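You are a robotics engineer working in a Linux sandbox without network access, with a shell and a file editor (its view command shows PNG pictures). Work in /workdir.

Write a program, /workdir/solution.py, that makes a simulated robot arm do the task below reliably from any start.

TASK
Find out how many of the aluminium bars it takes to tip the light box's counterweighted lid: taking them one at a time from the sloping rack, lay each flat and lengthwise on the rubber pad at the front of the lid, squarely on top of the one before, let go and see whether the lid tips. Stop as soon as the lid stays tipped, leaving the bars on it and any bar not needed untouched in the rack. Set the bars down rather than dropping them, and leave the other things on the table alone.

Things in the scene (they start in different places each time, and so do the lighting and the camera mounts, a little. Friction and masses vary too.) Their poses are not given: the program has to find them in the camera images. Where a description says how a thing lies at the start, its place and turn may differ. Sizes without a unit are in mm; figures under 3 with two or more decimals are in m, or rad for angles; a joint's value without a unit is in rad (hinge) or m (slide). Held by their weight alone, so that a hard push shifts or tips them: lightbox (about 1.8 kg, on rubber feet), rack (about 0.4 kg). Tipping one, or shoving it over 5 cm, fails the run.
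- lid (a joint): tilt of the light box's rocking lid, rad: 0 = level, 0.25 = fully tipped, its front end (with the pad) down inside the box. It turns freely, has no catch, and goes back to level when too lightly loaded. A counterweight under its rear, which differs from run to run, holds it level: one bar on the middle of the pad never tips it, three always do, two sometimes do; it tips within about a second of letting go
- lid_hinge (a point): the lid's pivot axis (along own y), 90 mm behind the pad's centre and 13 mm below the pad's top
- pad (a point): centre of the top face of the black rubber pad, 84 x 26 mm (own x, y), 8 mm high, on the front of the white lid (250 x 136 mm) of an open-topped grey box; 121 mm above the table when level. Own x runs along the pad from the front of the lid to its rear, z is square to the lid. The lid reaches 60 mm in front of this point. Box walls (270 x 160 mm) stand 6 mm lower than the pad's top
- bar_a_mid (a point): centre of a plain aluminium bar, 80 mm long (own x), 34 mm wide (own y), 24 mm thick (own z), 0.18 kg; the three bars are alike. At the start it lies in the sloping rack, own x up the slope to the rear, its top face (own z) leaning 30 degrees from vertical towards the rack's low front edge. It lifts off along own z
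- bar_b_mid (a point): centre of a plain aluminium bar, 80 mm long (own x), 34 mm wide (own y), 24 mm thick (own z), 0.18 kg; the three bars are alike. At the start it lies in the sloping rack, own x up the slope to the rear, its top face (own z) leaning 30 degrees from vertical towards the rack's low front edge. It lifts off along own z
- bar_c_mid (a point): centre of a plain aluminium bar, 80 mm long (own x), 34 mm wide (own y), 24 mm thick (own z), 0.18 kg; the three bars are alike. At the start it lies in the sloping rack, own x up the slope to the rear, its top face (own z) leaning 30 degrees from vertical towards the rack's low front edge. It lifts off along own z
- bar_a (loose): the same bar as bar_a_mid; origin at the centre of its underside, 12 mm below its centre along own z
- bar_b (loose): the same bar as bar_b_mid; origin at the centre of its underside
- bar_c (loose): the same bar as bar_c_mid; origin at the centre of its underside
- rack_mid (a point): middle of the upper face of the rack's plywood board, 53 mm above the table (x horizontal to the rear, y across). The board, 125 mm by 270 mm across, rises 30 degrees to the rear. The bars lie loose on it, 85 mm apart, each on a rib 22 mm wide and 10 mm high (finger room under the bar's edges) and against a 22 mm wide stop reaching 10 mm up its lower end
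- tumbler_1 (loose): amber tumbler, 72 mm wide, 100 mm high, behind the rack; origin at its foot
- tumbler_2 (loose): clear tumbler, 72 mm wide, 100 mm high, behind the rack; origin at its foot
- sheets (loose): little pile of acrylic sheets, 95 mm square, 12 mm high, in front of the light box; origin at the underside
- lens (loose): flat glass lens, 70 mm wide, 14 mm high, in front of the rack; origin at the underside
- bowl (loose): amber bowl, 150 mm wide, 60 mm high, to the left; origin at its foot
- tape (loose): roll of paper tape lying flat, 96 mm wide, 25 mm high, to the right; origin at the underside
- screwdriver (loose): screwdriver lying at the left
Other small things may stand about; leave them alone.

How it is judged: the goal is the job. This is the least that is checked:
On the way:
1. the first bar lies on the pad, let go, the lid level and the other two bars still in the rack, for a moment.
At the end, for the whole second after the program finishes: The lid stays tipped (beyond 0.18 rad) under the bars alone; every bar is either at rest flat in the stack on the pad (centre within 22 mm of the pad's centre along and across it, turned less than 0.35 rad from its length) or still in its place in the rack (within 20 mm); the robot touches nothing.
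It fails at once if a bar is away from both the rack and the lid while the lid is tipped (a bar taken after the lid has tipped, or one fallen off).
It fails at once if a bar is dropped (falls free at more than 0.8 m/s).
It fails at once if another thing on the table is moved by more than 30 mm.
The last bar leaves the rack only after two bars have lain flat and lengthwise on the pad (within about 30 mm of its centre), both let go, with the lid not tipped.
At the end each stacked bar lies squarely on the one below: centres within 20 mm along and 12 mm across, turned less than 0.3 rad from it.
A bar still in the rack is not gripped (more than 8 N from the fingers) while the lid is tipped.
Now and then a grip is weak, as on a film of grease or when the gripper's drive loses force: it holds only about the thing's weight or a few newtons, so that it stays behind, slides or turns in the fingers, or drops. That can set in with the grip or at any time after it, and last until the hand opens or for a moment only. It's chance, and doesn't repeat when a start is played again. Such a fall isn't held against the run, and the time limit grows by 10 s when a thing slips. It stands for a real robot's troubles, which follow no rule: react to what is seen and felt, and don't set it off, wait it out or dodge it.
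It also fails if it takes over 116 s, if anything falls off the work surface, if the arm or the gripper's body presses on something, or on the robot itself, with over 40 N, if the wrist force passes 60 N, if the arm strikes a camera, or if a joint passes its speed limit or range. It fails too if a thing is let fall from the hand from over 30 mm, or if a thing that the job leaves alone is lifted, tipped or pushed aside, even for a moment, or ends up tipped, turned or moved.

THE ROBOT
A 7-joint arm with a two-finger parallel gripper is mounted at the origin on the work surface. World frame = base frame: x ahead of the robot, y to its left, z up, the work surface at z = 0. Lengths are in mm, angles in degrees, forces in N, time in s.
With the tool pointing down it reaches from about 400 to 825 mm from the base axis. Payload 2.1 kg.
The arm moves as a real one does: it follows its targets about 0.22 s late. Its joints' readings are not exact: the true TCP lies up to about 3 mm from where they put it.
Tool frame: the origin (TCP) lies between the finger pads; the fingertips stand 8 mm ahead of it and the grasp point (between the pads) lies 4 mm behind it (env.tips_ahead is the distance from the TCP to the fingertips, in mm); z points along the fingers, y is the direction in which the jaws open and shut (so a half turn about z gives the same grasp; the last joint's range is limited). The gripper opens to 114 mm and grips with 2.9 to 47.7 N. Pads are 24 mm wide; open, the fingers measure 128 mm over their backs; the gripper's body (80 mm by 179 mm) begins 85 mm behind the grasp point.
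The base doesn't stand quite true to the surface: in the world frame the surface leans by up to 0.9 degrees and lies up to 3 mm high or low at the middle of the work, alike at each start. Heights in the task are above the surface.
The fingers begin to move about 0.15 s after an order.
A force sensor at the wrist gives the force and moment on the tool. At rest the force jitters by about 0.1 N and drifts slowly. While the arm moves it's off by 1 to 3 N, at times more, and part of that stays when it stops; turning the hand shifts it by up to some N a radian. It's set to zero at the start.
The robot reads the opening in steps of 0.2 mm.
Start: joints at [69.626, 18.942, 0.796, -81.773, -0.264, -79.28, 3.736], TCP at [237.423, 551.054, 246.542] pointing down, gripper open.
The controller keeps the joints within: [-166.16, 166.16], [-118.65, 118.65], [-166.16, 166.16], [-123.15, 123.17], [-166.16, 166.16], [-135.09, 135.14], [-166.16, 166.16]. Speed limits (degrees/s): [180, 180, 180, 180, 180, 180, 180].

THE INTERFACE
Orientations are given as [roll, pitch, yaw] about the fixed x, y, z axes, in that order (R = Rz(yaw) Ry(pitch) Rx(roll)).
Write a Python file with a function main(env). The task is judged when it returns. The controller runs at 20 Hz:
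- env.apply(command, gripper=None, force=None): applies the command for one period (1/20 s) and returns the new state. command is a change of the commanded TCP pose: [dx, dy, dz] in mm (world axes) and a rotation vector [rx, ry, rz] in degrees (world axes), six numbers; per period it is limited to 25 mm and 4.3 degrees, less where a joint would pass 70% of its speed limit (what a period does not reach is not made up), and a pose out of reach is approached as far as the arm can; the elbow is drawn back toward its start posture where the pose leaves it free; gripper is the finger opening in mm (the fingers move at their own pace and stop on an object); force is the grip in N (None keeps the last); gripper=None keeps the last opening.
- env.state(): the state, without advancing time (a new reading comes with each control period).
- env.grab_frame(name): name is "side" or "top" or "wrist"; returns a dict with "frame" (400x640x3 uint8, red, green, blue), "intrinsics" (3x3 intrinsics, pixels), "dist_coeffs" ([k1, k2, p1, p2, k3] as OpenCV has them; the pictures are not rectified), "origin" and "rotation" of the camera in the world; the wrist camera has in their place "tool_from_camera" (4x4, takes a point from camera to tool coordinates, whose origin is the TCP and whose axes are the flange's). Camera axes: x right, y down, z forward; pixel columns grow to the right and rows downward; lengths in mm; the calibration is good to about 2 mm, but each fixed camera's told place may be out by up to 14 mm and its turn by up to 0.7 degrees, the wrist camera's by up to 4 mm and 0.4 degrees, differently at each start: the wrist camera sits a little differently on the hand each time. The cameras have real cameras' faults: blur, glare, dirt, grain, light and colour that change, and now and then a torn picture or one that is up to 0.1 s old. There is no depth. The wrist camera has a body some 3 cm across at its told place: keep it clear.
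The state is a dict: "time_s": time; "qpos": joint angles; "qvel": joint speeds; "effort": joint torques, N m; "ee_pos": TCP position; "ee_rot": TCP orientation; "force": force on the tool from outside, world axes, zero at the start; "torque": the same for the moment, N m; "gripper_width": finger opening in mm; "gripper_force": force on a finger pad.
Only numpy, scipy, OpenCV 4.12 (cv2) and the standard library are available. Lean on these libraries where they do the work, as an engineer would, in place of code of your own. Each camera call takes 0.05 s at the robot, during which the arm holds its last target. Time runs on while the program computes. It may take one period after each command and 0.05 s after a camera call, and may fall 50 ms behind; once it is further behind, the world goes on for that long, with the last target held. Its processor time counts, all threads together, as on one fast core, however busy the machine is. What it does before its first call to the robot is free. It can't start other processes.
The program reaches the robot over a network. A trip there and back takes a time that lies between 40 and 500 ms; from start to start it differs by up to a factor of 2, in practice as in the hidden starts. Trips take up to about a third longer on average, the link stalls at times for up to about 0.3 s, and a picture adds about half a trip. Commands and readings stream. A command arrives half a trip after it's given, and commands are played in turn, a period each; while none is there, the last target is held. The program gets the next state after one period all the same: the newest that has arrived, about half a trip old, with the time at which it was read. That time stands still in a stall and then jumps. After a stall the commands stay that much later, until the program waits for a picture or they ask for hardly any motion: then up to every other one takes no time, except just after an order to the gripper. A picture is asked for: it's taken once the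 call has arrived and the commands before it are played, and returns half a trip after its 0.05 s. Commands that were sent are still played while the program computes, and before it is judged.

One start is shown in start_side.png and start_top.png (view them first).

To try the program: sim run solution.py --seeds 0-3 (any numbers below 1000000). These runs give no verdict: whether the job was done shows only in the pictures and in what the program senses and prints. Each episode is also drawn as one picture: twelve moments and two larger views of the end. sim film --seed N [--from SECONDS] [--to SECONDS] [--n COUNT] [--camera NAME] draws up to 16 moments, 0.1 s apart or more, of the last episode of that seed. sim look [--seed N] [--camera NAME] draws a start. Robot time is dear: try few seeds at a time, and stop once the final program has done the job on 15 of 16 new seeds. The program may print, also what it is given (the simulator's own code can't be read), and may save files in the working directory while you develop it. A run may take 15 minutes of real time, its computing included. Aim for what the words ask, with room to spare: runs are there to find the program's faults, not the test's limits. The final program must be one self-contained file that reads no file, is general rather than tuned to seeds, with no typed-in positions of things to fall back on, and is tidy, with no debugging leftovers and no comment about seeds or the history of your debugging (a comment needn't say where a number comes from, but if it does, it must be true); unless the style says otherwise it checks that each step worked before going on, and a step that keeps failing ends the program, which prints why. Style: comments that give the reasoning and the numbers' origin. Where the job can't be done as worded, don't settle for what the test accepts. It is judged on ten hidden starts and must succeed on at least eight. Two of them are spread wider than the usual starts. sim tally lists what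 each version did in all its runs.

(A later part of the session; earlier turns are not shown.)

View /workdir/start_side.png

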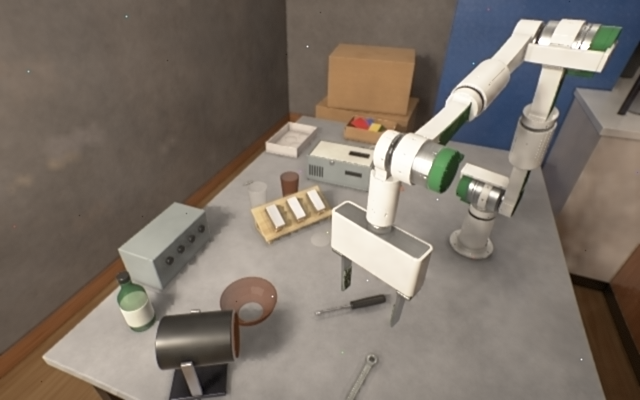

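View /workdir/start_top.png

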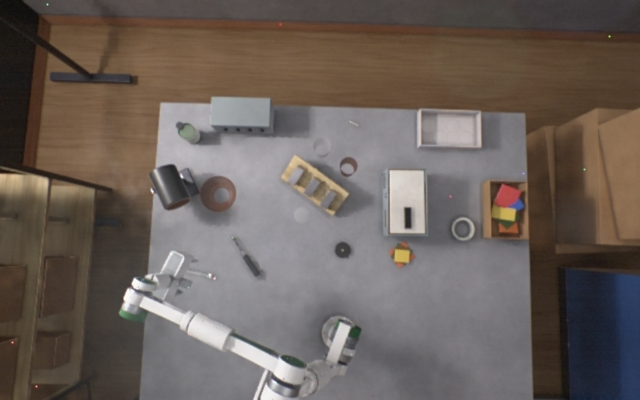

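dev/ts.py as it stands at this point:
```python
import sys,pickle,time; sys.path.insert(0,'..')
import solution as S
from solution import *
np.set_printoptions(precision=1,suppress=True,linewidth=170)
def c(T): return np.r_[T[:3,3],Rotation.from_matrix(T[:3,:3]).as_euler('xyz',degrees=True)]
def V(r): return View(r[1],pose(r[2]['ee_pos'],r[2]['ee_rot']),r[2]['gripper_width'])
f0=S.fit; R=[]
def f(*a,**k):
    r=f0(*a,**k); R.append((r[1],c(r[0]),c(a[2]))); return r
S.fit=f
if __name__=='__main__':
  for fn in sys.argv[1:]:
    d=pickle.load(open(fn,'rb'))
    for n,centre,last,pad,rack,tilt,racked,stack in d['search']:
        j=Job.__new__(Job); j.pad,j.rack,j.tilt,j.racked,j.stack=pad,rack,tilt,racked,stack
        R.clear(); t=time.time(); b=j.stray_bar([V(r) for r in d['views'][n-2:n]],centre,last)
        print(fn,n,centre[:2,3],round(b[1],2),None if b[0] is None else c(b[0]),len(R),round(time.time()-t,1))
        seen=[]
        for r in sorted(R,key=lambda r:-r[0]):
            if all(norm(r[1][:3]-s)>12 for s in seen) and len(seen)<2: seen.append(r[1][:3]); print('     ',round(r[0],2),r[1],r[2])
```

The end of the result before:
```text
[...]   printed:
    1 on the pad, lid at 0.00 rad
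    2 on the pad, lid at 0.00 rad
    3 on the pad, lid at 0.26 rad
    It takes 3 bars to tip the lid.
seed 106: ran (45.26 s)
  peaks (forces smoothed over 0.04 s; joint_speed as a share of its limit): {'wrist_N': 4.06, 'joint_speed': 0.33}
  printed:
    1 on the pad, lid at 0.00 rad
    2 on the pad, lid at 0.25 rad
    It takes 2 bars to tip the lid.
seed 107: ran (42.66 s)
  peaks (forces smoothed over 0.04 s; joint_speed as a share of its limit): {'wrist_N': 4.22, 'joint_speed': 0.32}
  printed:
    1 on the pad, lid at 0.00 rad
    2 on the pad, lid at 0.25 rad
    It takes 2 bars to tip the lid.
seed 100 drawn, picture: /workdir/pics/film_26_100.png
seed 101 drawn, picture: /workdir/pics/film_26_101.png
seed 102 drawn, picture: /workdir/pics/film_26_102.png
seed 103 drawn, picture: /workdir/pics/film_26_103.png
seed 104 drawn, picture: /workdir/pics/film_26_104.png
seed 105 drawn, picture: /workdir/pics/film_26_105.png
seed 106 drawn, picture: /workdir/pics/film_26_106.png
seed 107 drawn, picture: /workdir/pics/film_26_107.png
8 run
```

```bash
cd /workdir; sim run solution.py --seeds 108-115; cat > dev/ends.py <<'E'
import cv2,numpy as np,glob,sys
I=[]
for s in eval(sys.argv[1]):
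    im=cv2.imread(sorted(glob.glob(f'pics/film_*_{s}.png'))[-1])[675:]
    im=np.hstack([im[:,:600],cv2.resize(im[110:335,720:1080],None,fx=2,fy=2)[:im.shape[0]]]); im=cv2.resize(im,None,fx=.72,fy=.72,interpolation=cv2.INTER_AREA); cv2.putText(im,str(s),(5,40),0,.9,(0,0,255),2); I.append(im)
cv2.imwrite(sys.argv[2],np.vstack([np.hstack(I[i:i+2]) for i in range(0,len(I),2)]))
E
python3 dev/ends.py "range(100,108)" m.png; python3 dev/ends.py "range(108,116)" m2.png
```

View /workdir/m.png

View /workdir/m2.png

```text
seed 108: ran (63.91 s)
  peaks (forces smoothed over 0.04 s; joint_speed as a share of its limit): {'wrist_N': 5.71, 'joint_speed': 0.29}
  printed:
    1 on the pad, lid at 0.00 rad
    2 on the pad, lid at 0.00 rad
    3 on the pad, lid at 0.25 rad
    It takes 3 bars to tip the lid.
seed 109: ran (64.16 s, 0.06 s of it while the program computed)
  peaks (forces smoothed over 0.04 s; joint_speed as a share of its limit): {'wrist_N': 5.84, 'joint_speed': 0.25}
  printed:
    1 on the pad, lid at 0.00 rad
    2 on the pad, lid at 0.00 rad
    3 on the pad, lid at 0.25 rad
    It takes 3 bars to tip the lid.
seed 110: ran (61.18 s)
  peaks (forces smoothed over 0.04 s; joint_speed as a share of its limit): {'wrist_N': 4.56, 'joint_speed': 0.2}
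  printed:
    1 on the pad, lid at 0.00 rad
    2 on the pad, lid at 0.00 rad
    3 on the pad, lid at 0.25 rad
    It takes 3 bars to tip the lid.
seed 111: ran (42.0 s)
  peaks (forces smoothed over 0.04 s; joint_speed as a share of its limit): {'wrist_N': 4.38, 'joint_speed': 0.3}
  printed:
    1 on the pad, lid at 0.00 rad
    2 on the pad, lid at 0.25 rad
    It takes 2 bars to tip the lid.
seed 112: ran (54.76 s)
  peaks (forces smoothed over 0.04 s; joint_speed as a share of its limit): {'wrist_N': 5.28, 'joint_speed': 0.24}
  printed:
    1 on the pad, lid at 0.00 rad
    2 on the pad, lid at 0.00 rad
    3 on the pad, lid at 0.25 rad
    It takes 3 bars to tip the lid.
seed 113: ran (61.07 s, 0.05 s of it while the program computed)
  peaks (forces smoothed over 0.04 s; joint_speed as a share of its limit): {'wrist_N': 5.61, 'joint_speed': 0.24}
  printed:
    1 on the pad, lid at 0.00 rad
    2 on the pad, lid at 0.00 rad
    3 on the pad, lid at 0.25 rad
    It takes 3 bars to tip the lid.
seed 114: ran (56.86 s, 0.08 s of it while the program computed)
  peaks (forces smoothed over 0.04 s; joint_speed as a share of its limit): {'wrist_N': 3.72, 'joint_speed': 0.26}
  printed:
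    1 on the pad, lid at 0.00 rad
    2 on the pad, lid at 0.00 rad
    3 on the pad, lid at 0.25 rad
    It takes 3 bars to tip the lid.
seed 115: ran (41.18 s, 0.05 s of it while the program computed)
  peaks (forces smoothed over 0.04 s; joint_speed as a share of its limit): {'wrist_N': 4.23, 'joint_speed': 0.37}
  printed:
    1 on the pad, lid at 0.00 rad
    2 on the pad, lid at 0.25 rad
    It takes 2 bars to tip the lid.
seed 108 drawn, picture: /workdir/pics/film_34_108.png
seed 109 drawn, picture: /workdir/pics/film_34_109.png
seed 110 drawn, picture: /workdir/pics/film_34_110.png
seed 111 drawn, picture: /workdir/pics/film_34_111.png
seed 112 drawn, picture: /workdir/pics/film_34_112.png
seed 113 drawn, picture: /workdir/pics/film_34_113.png
seed 114 drawn, picture: /workdir/pics/film_34_114.png
seed 115 drawn, picture: /workdir/pics/film_34_115.png
8 run
```

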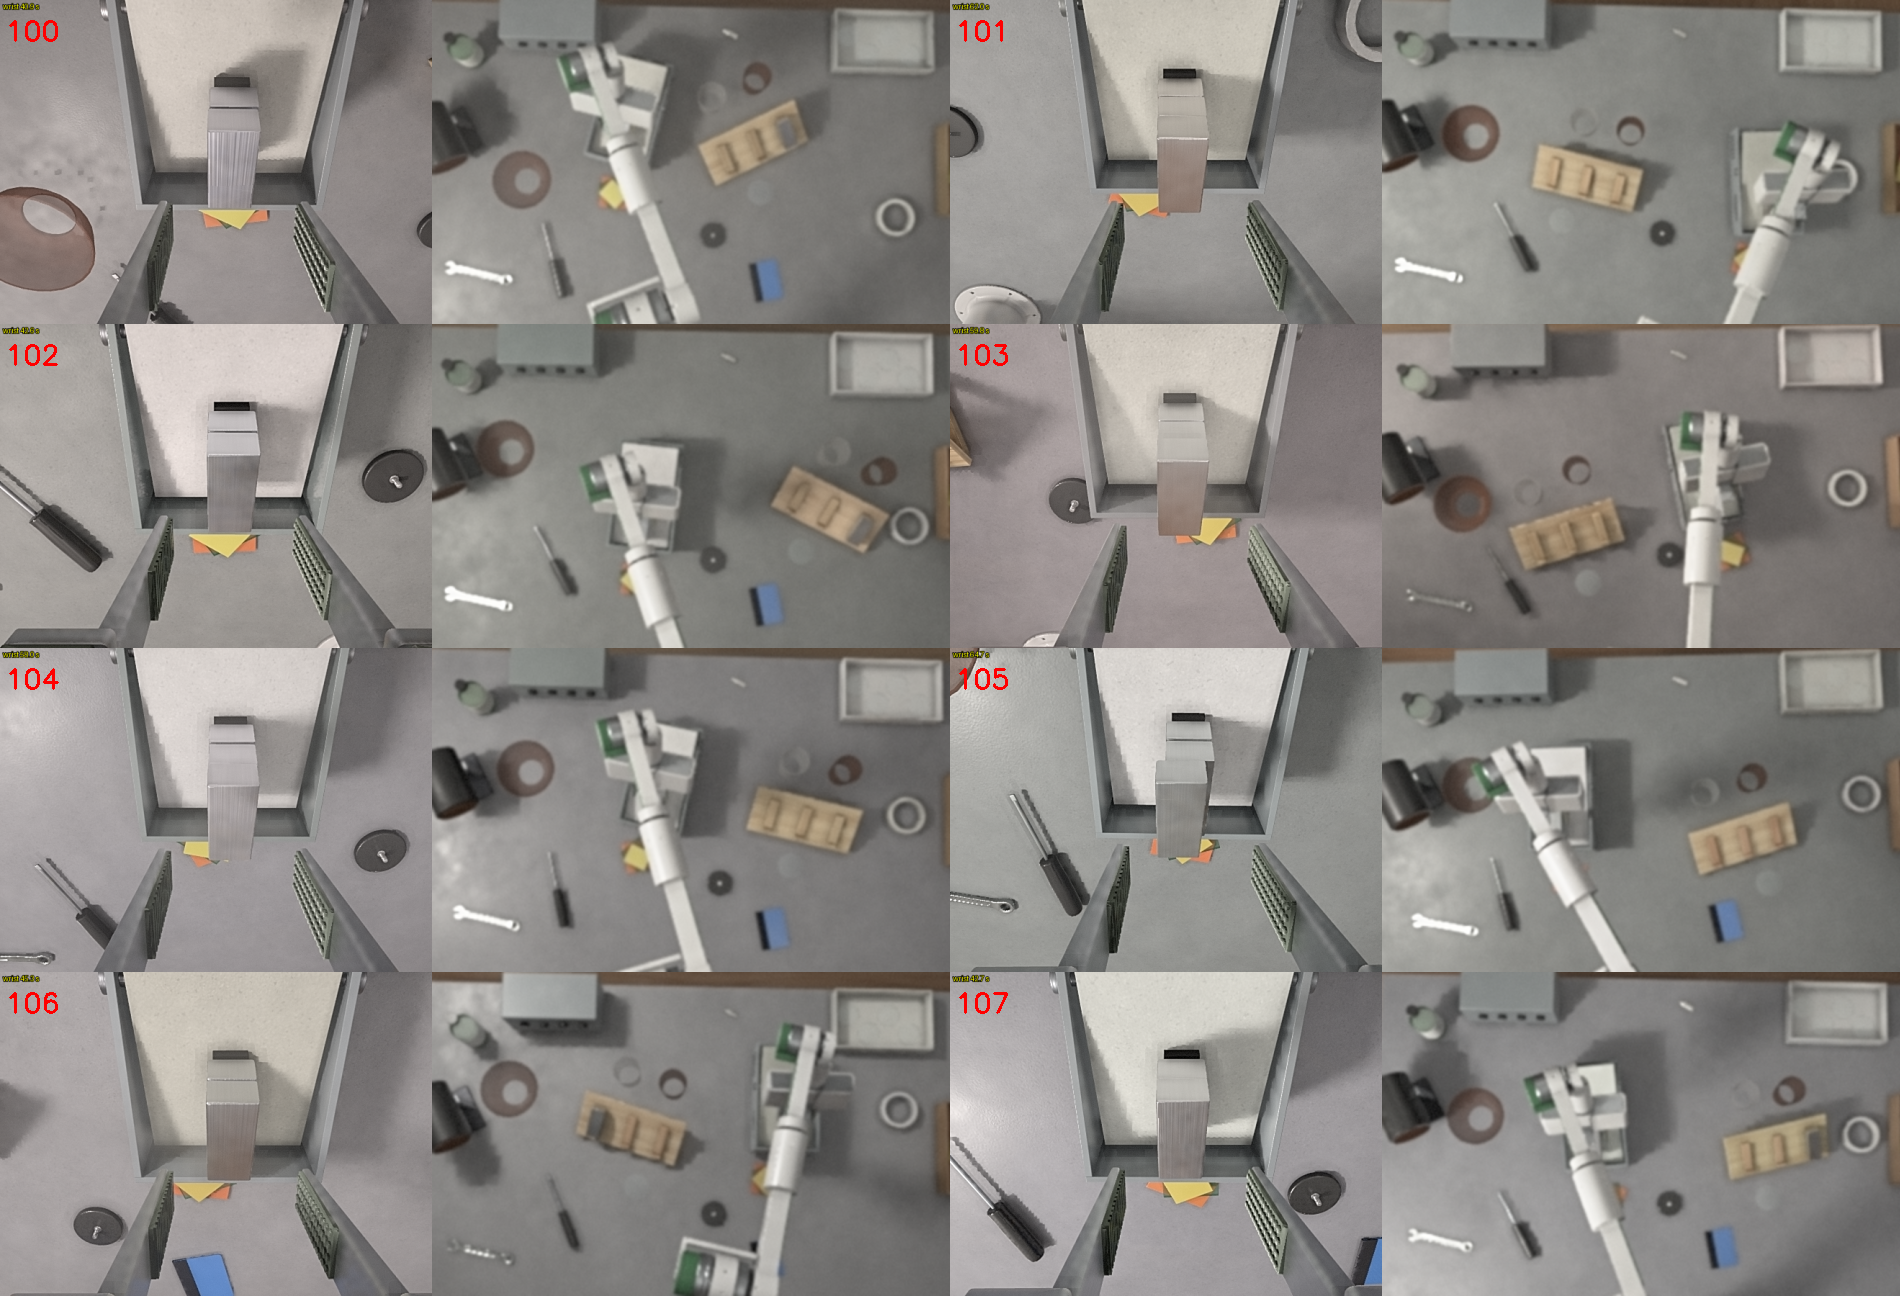

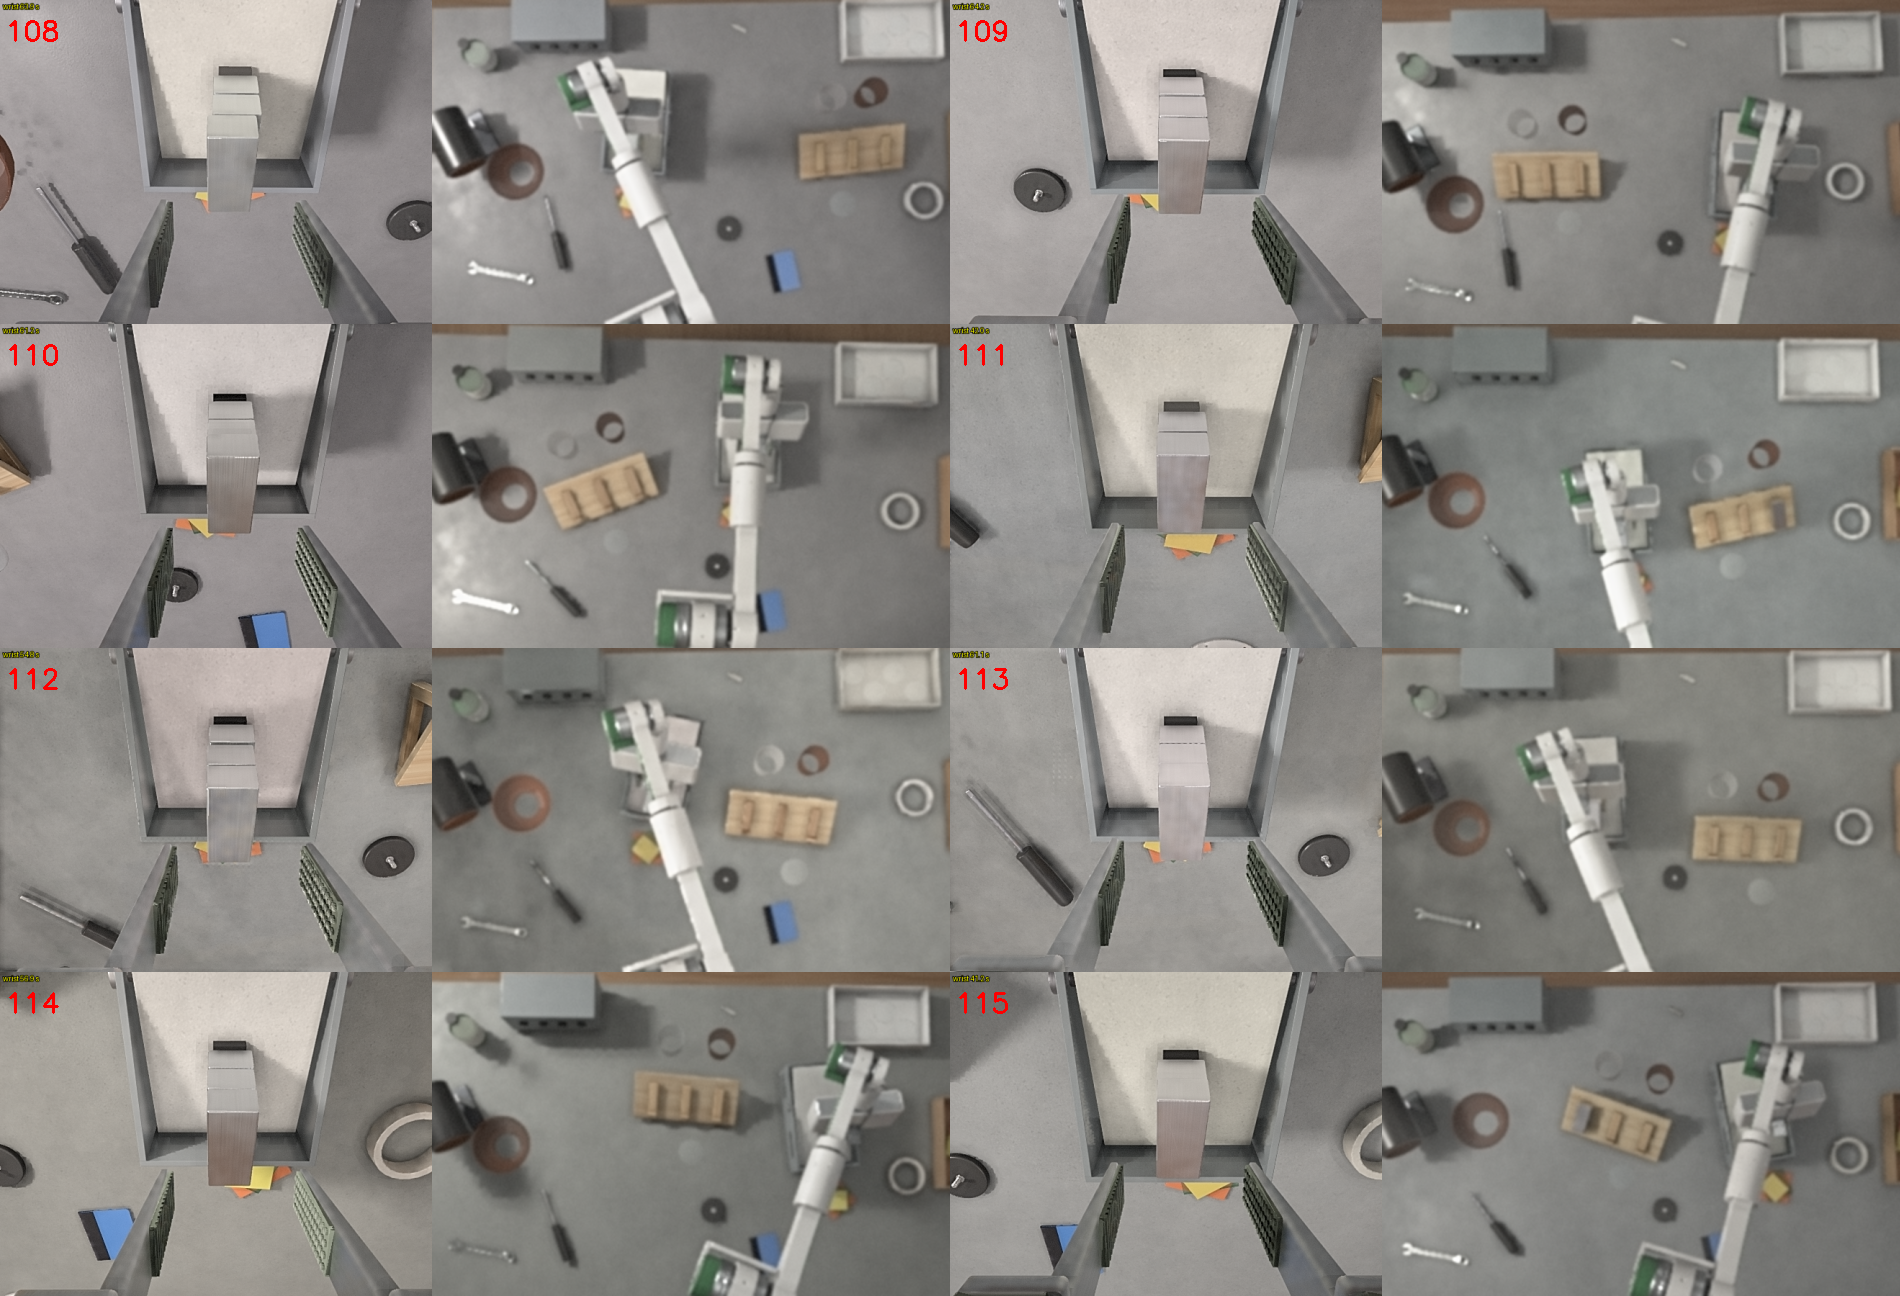

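```bash
cd /workdir; sim film --seed 105 --from 55.5 --to 62.5 --n 12 --camera wrist; sim tally | tail -8; python3 -m pyflakes solution.py 2>&1 | head -3; grep -n -i "seed\|debug" solution.py; wc -l solution.py; ls -t pics | head -1 | xargs -I{} cp pics/{} m.png
```

View /workdir/m.png

```text
picture: /workdir/pics/part_0_105.png
version 7, dev/d.py: 1 runs, on seeds 23; peak wrist force 4 N, highest fall 17 mm, largest shift of a thing to be left alone 0 mm
version 8, dev/d.py: 1 runs, on seeds 27; peak wrist force 3 N, highest fall 102 mm, largest shift of a thing to be left alone 2 mm
version 9, dev/d.py: 1 runs, on seeds 21; peak wrist force 11 N, highest fall 0 mm, largest shift of a thing to be left alone 0 mm
version 10, dev/d.py: 1 runs, on seeds 18; peak wrist force 26 N, highest fall 31 mm, largest shift of a thing to be left alone 0 mm
version 11, dev/d.py: 1 runs, on seeds 19; peak wrist force 6 N, highest fall 2 mm, largest shift of a thing to be left alone 0 mm
version 12, dev/d.py: 1 runs, on seeds 17; peak wrist force 13 N, highest fall 103 mm, largest shift of a thing to be left alone 0 mm
version 13, dev/d.py: 1 runs, on seeds 22; peak wrist force 2 N, highest fall 0 mm, largest shift of a thing to be left alone 0 mm
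version 14, solution.py as it stands: 16 runs, on seeds 100-115; peak wrist force 6 N, highest fall 2 mm, largest shift of a thing to be left alone 2 mm
990 solution.py
```

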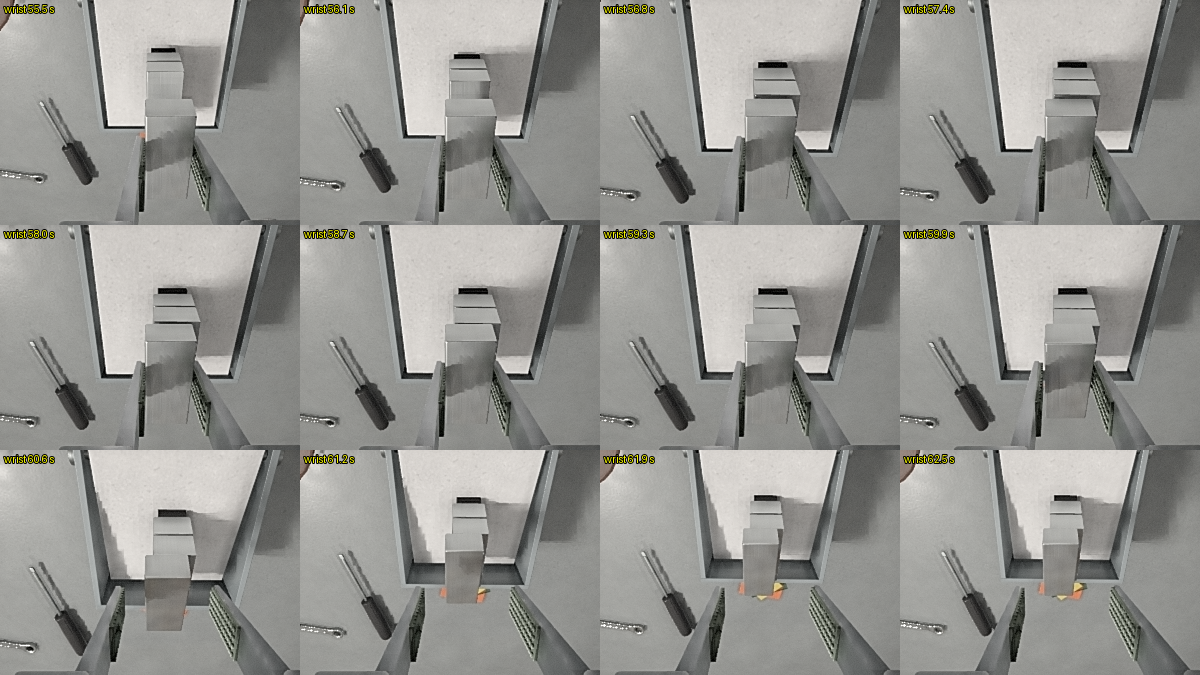

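```bash
cd /workdir; sim tally; cd dev; cat > tv.py <<'E'
from ts import *
import glob
for fn in sorted(glob.glob('rec/*.pkl')):
    d=pickle.load(open(fn,'rb')); L=d['log']; t=np.array([l[0]['time_s'] for l in L]); P=np.array([l[0]['ee_pos'] for l in L]); o=[]
    for n,f,s in d['views']:
        if n=='wrist' and s['gripper_width']<90 and abs(s['gripper_width']-34)<1 and s['ee_pos'][2]>150:
            i=np.searchsorted(t,s['time_s']-1e-6)-1
            o.append(f"[t={s['time_s']:.1f} dt={s['time_s']-t[i]:.2f} before={norm(P[i]-s['ee_pos']):.1f} after={norm(P[min(i+3,len(P)-1)]-s['ee_pos']):.1f} q={abs(s['qvel']).max():.1f}]")
    print(fn[4:],*o)
E
python3 tv.py
```

```text
versions 1-2: 4 runs
version 3, dev/p2.py: 2 runs, on seeds 3-4; peak wrist force 7 N, highest fall 2 mm, largest shift of a thing to be left alone 1 mm
version 4, dev/d.py: 3 runs, on seeds 9-11; peak wrist force 6 N, highest fall 1 mm, largest shift of a thing to be left alone 0 mm
version 5, dev/d.py: 1 runs, on seeds 15; peak wrist force 5 N, highest fall 126 mm, largest shift of a thing to be left alone 0 mm
version 6, dev/d.py: 1 runs, on seeds 16; peak wrist force 26 N, highest fall 121 mm, largest shift of a thing to be left alone 0 mm
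version 7, dev/d.py: 1 runs, on seeds 23; peak wrist force 4 N, highest fall 17 mm, largest shift of a thing to be left alone 0 mm
version 8, dev/d.py: 1 runs, on seeds 27; peak wrist force 3 N, highest fall 102 mm, largest shift of a thing to be left alone 2 mm
version 9, dev/d.py: 1 runs, on seeds 21; peak wrist force 11 N, highest fall 0 mm, largest shift of a thing to be left alone 0 mm
version 10, dev/d.py: 1 runs, on seeds 18; peak wrist force 26 N, highest fall 31 mm, largest shift of a thing to be left alone 0 mm
version 11, dev/d.py: 1 runs, on seeds 19; peak wrist force 6 N, highest fall 2 mm, largest shift of a thing to be left alone 0 mm
version 12, dev/d.py: 1 runs, on seeds 17; peak wrist force 13 N, highest fall 103 mm, largest shift of a thing to be left alone 0 mm
version 13, dev/d.py: 1 runs, on seeds 22; peak wrist force 2 N, highest fall 0 mm, largest shift of a thing to be left alone 0 mm
version 14, solution.py as it stands: 16 runs, on seeds 100-115; peak wrist force 6 N, highest fall 2 mm, largest shift of a thing to be left alone 2 mm
r_100667.pkl [t=16.9 dt=0.38 before=0.9 after=0.1 q=0.1] [t=32.7 dt=0.30 before=1.0 after=0.5 q=0.8]
r_376236.pkl [t=43.4 dt=0.48 before=2.6 after=0.3 q=1.9] [t=74.8 dt=0.41 before=0.9 after=0.2 q=0.5] [t=93.8 dt=0.39 before=1.7 after=0.8 q=2.9]
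r_657367.pkl [t=19.6 dt=0.37 before=1.4 after=0.3 q=2.0] [t=66.3 dt=0.37 before=1.6 after=0.5 q=2.2] [t=85.2 dt=0.37 before=1.8 after=1.0 q=2.3]
r_701844.pkl [t=18.1 dt=0.45 before=1.2 after=0.1 q=1.4] [t=34.1 dt=0.45 before=1.1 after=0.2 q=1.6] [t=50.6 dt=0.42 before=1.7 after=0.4 q=2.1]
r_759227.pkl
r_771175.pkl [t=17.5 dt=0.43 before=0.4 after=0.0 q=1.2] [t=34.2 dt=0.45 before=0.4 after=0.1 q=1.1]
r_853627.pkl [t=28.7 dt=0.44 before=2.9 after=0.3 q=0.9] [t=63.6 dt=0.43 before=0.2 after=0.0 q=0.1] [t=65.4 dt=0.43 before=1.5 after=0.3 q=0.7]
r_86002.pkl [t=64.6 dt=0.40 before=1.4 after=0.8 q=1.6]
r_875586.pkl [t=17.6 dt=0.40 before=0.1 after=1.4 q=0.7] [t=23.7 dt=0.42 before=0.0 after=0.0 q=0.1]
r_88724.pkl [t=43.3 dt=0.29 before=0.7 after=0.2 q=1.0] [t=59.5 dt=0.28 before=1.4 after=0.6 q=2.5]
r_929050.pkl
r_963068.pkl
```

```bash
cd /workdir; declare -A E=([100]=40.5 [101]=61.5 [102]=42 [103]=59 [104]=57.5 [105]=64 [106]=45 [107]=42 [108]=63.5 [109]=63.5 [110]=60.5 [111]=41.5 [112]=54 [113]=60.5 [114]=56 [115]=40.5); mkdir -p dev/fl; for s in "${!E[@]}"; do p=$(sim film --seed $s --from 0 --to ${E[$s]} --n 2 --camera top | awk '{print $2}'); cp $p dev/fl/$s.png; done; python3 -c "
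import cv2,numpy as np
O=[]
for s in range(100,116):
    im=cv2.imread(f'dev/fl/{s}.png'); h,w=im.shape[:2]
    if s==100: print(im.shape)
    fw=h*4//3; a,b=im[:,:fw].astype(float),im[:,fw:2*fw].astype(float)
    d=np.clip(128+4*(b-a),0,255).astype(np.uint8)[int(h*.22):int(h*.72),int(fw*.15):int(fw*.9)]; d=cv2.resize(d,(480,240),interpolation=cv2.INTER_CUBIC); cv2.putText(d,str(s),(5,20),0,.6,(0,0,255),2); O.append(d)
cv2.imwrite('m.png',np.vstack([np.hstack(O[i:i+4]) for i in range(0,16,4)]))"
```

View /workdir/m.png

```text
(450, 1200, 3)
```

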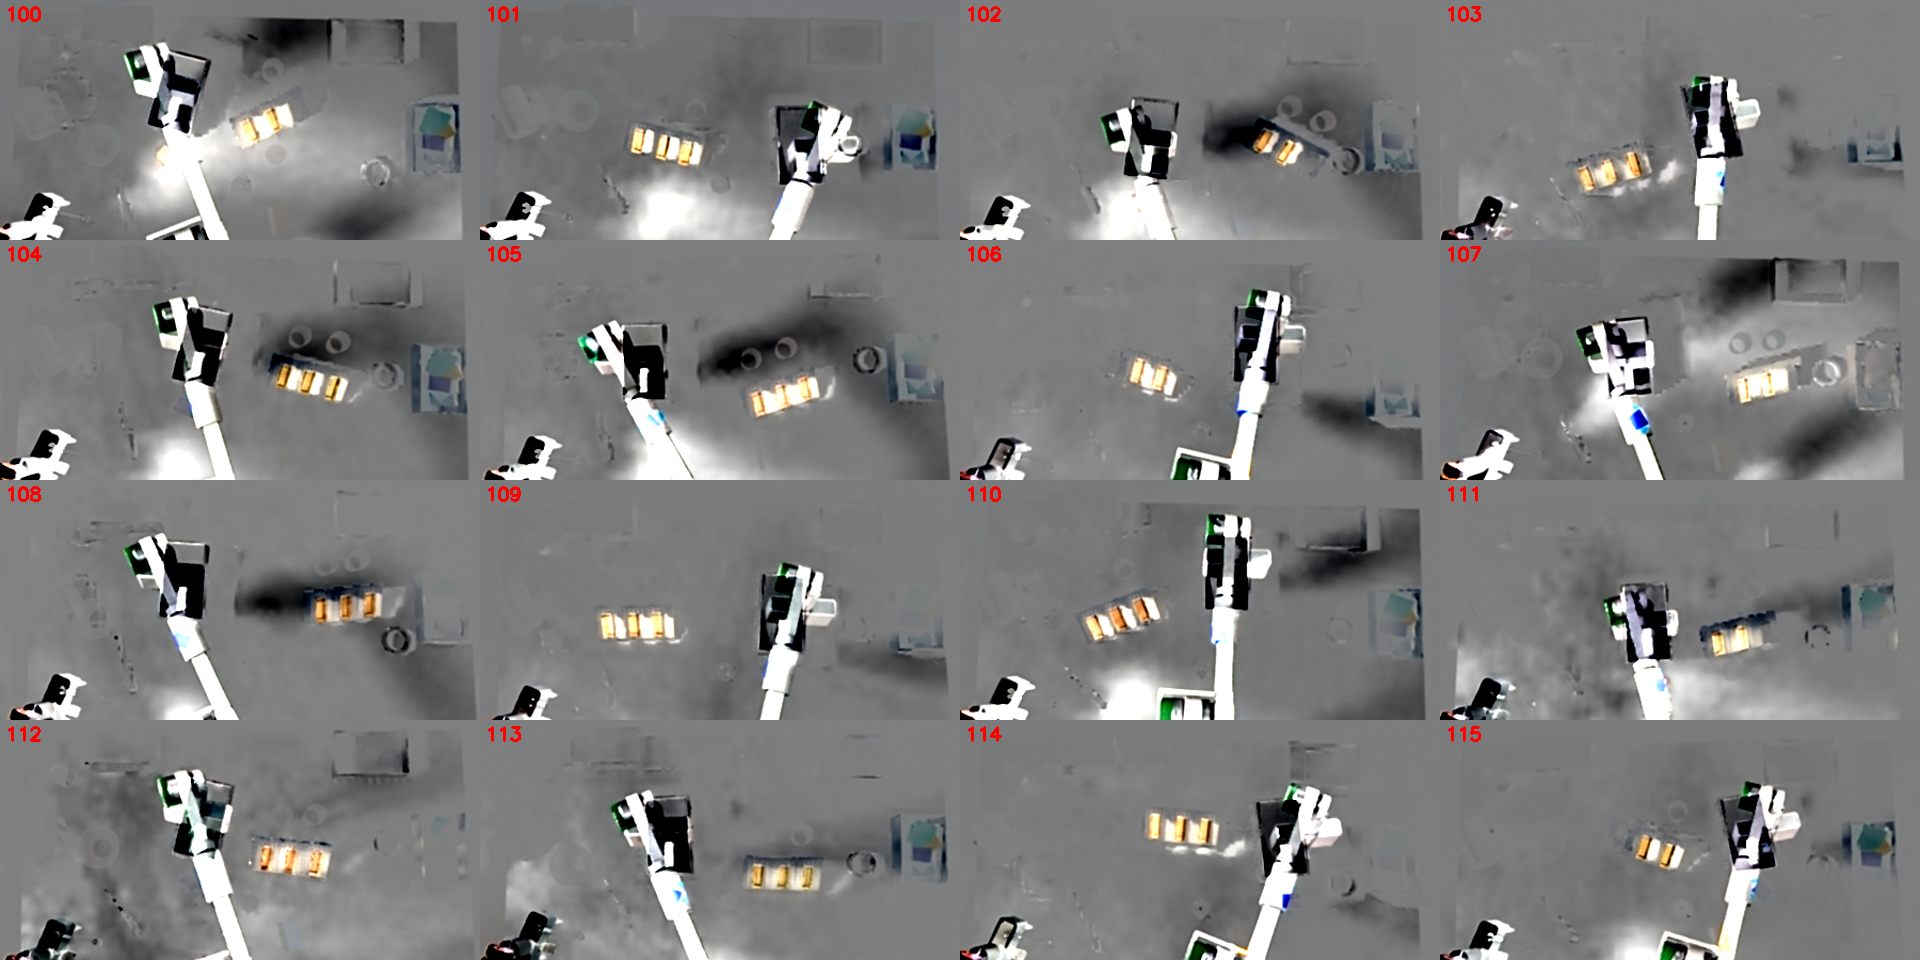

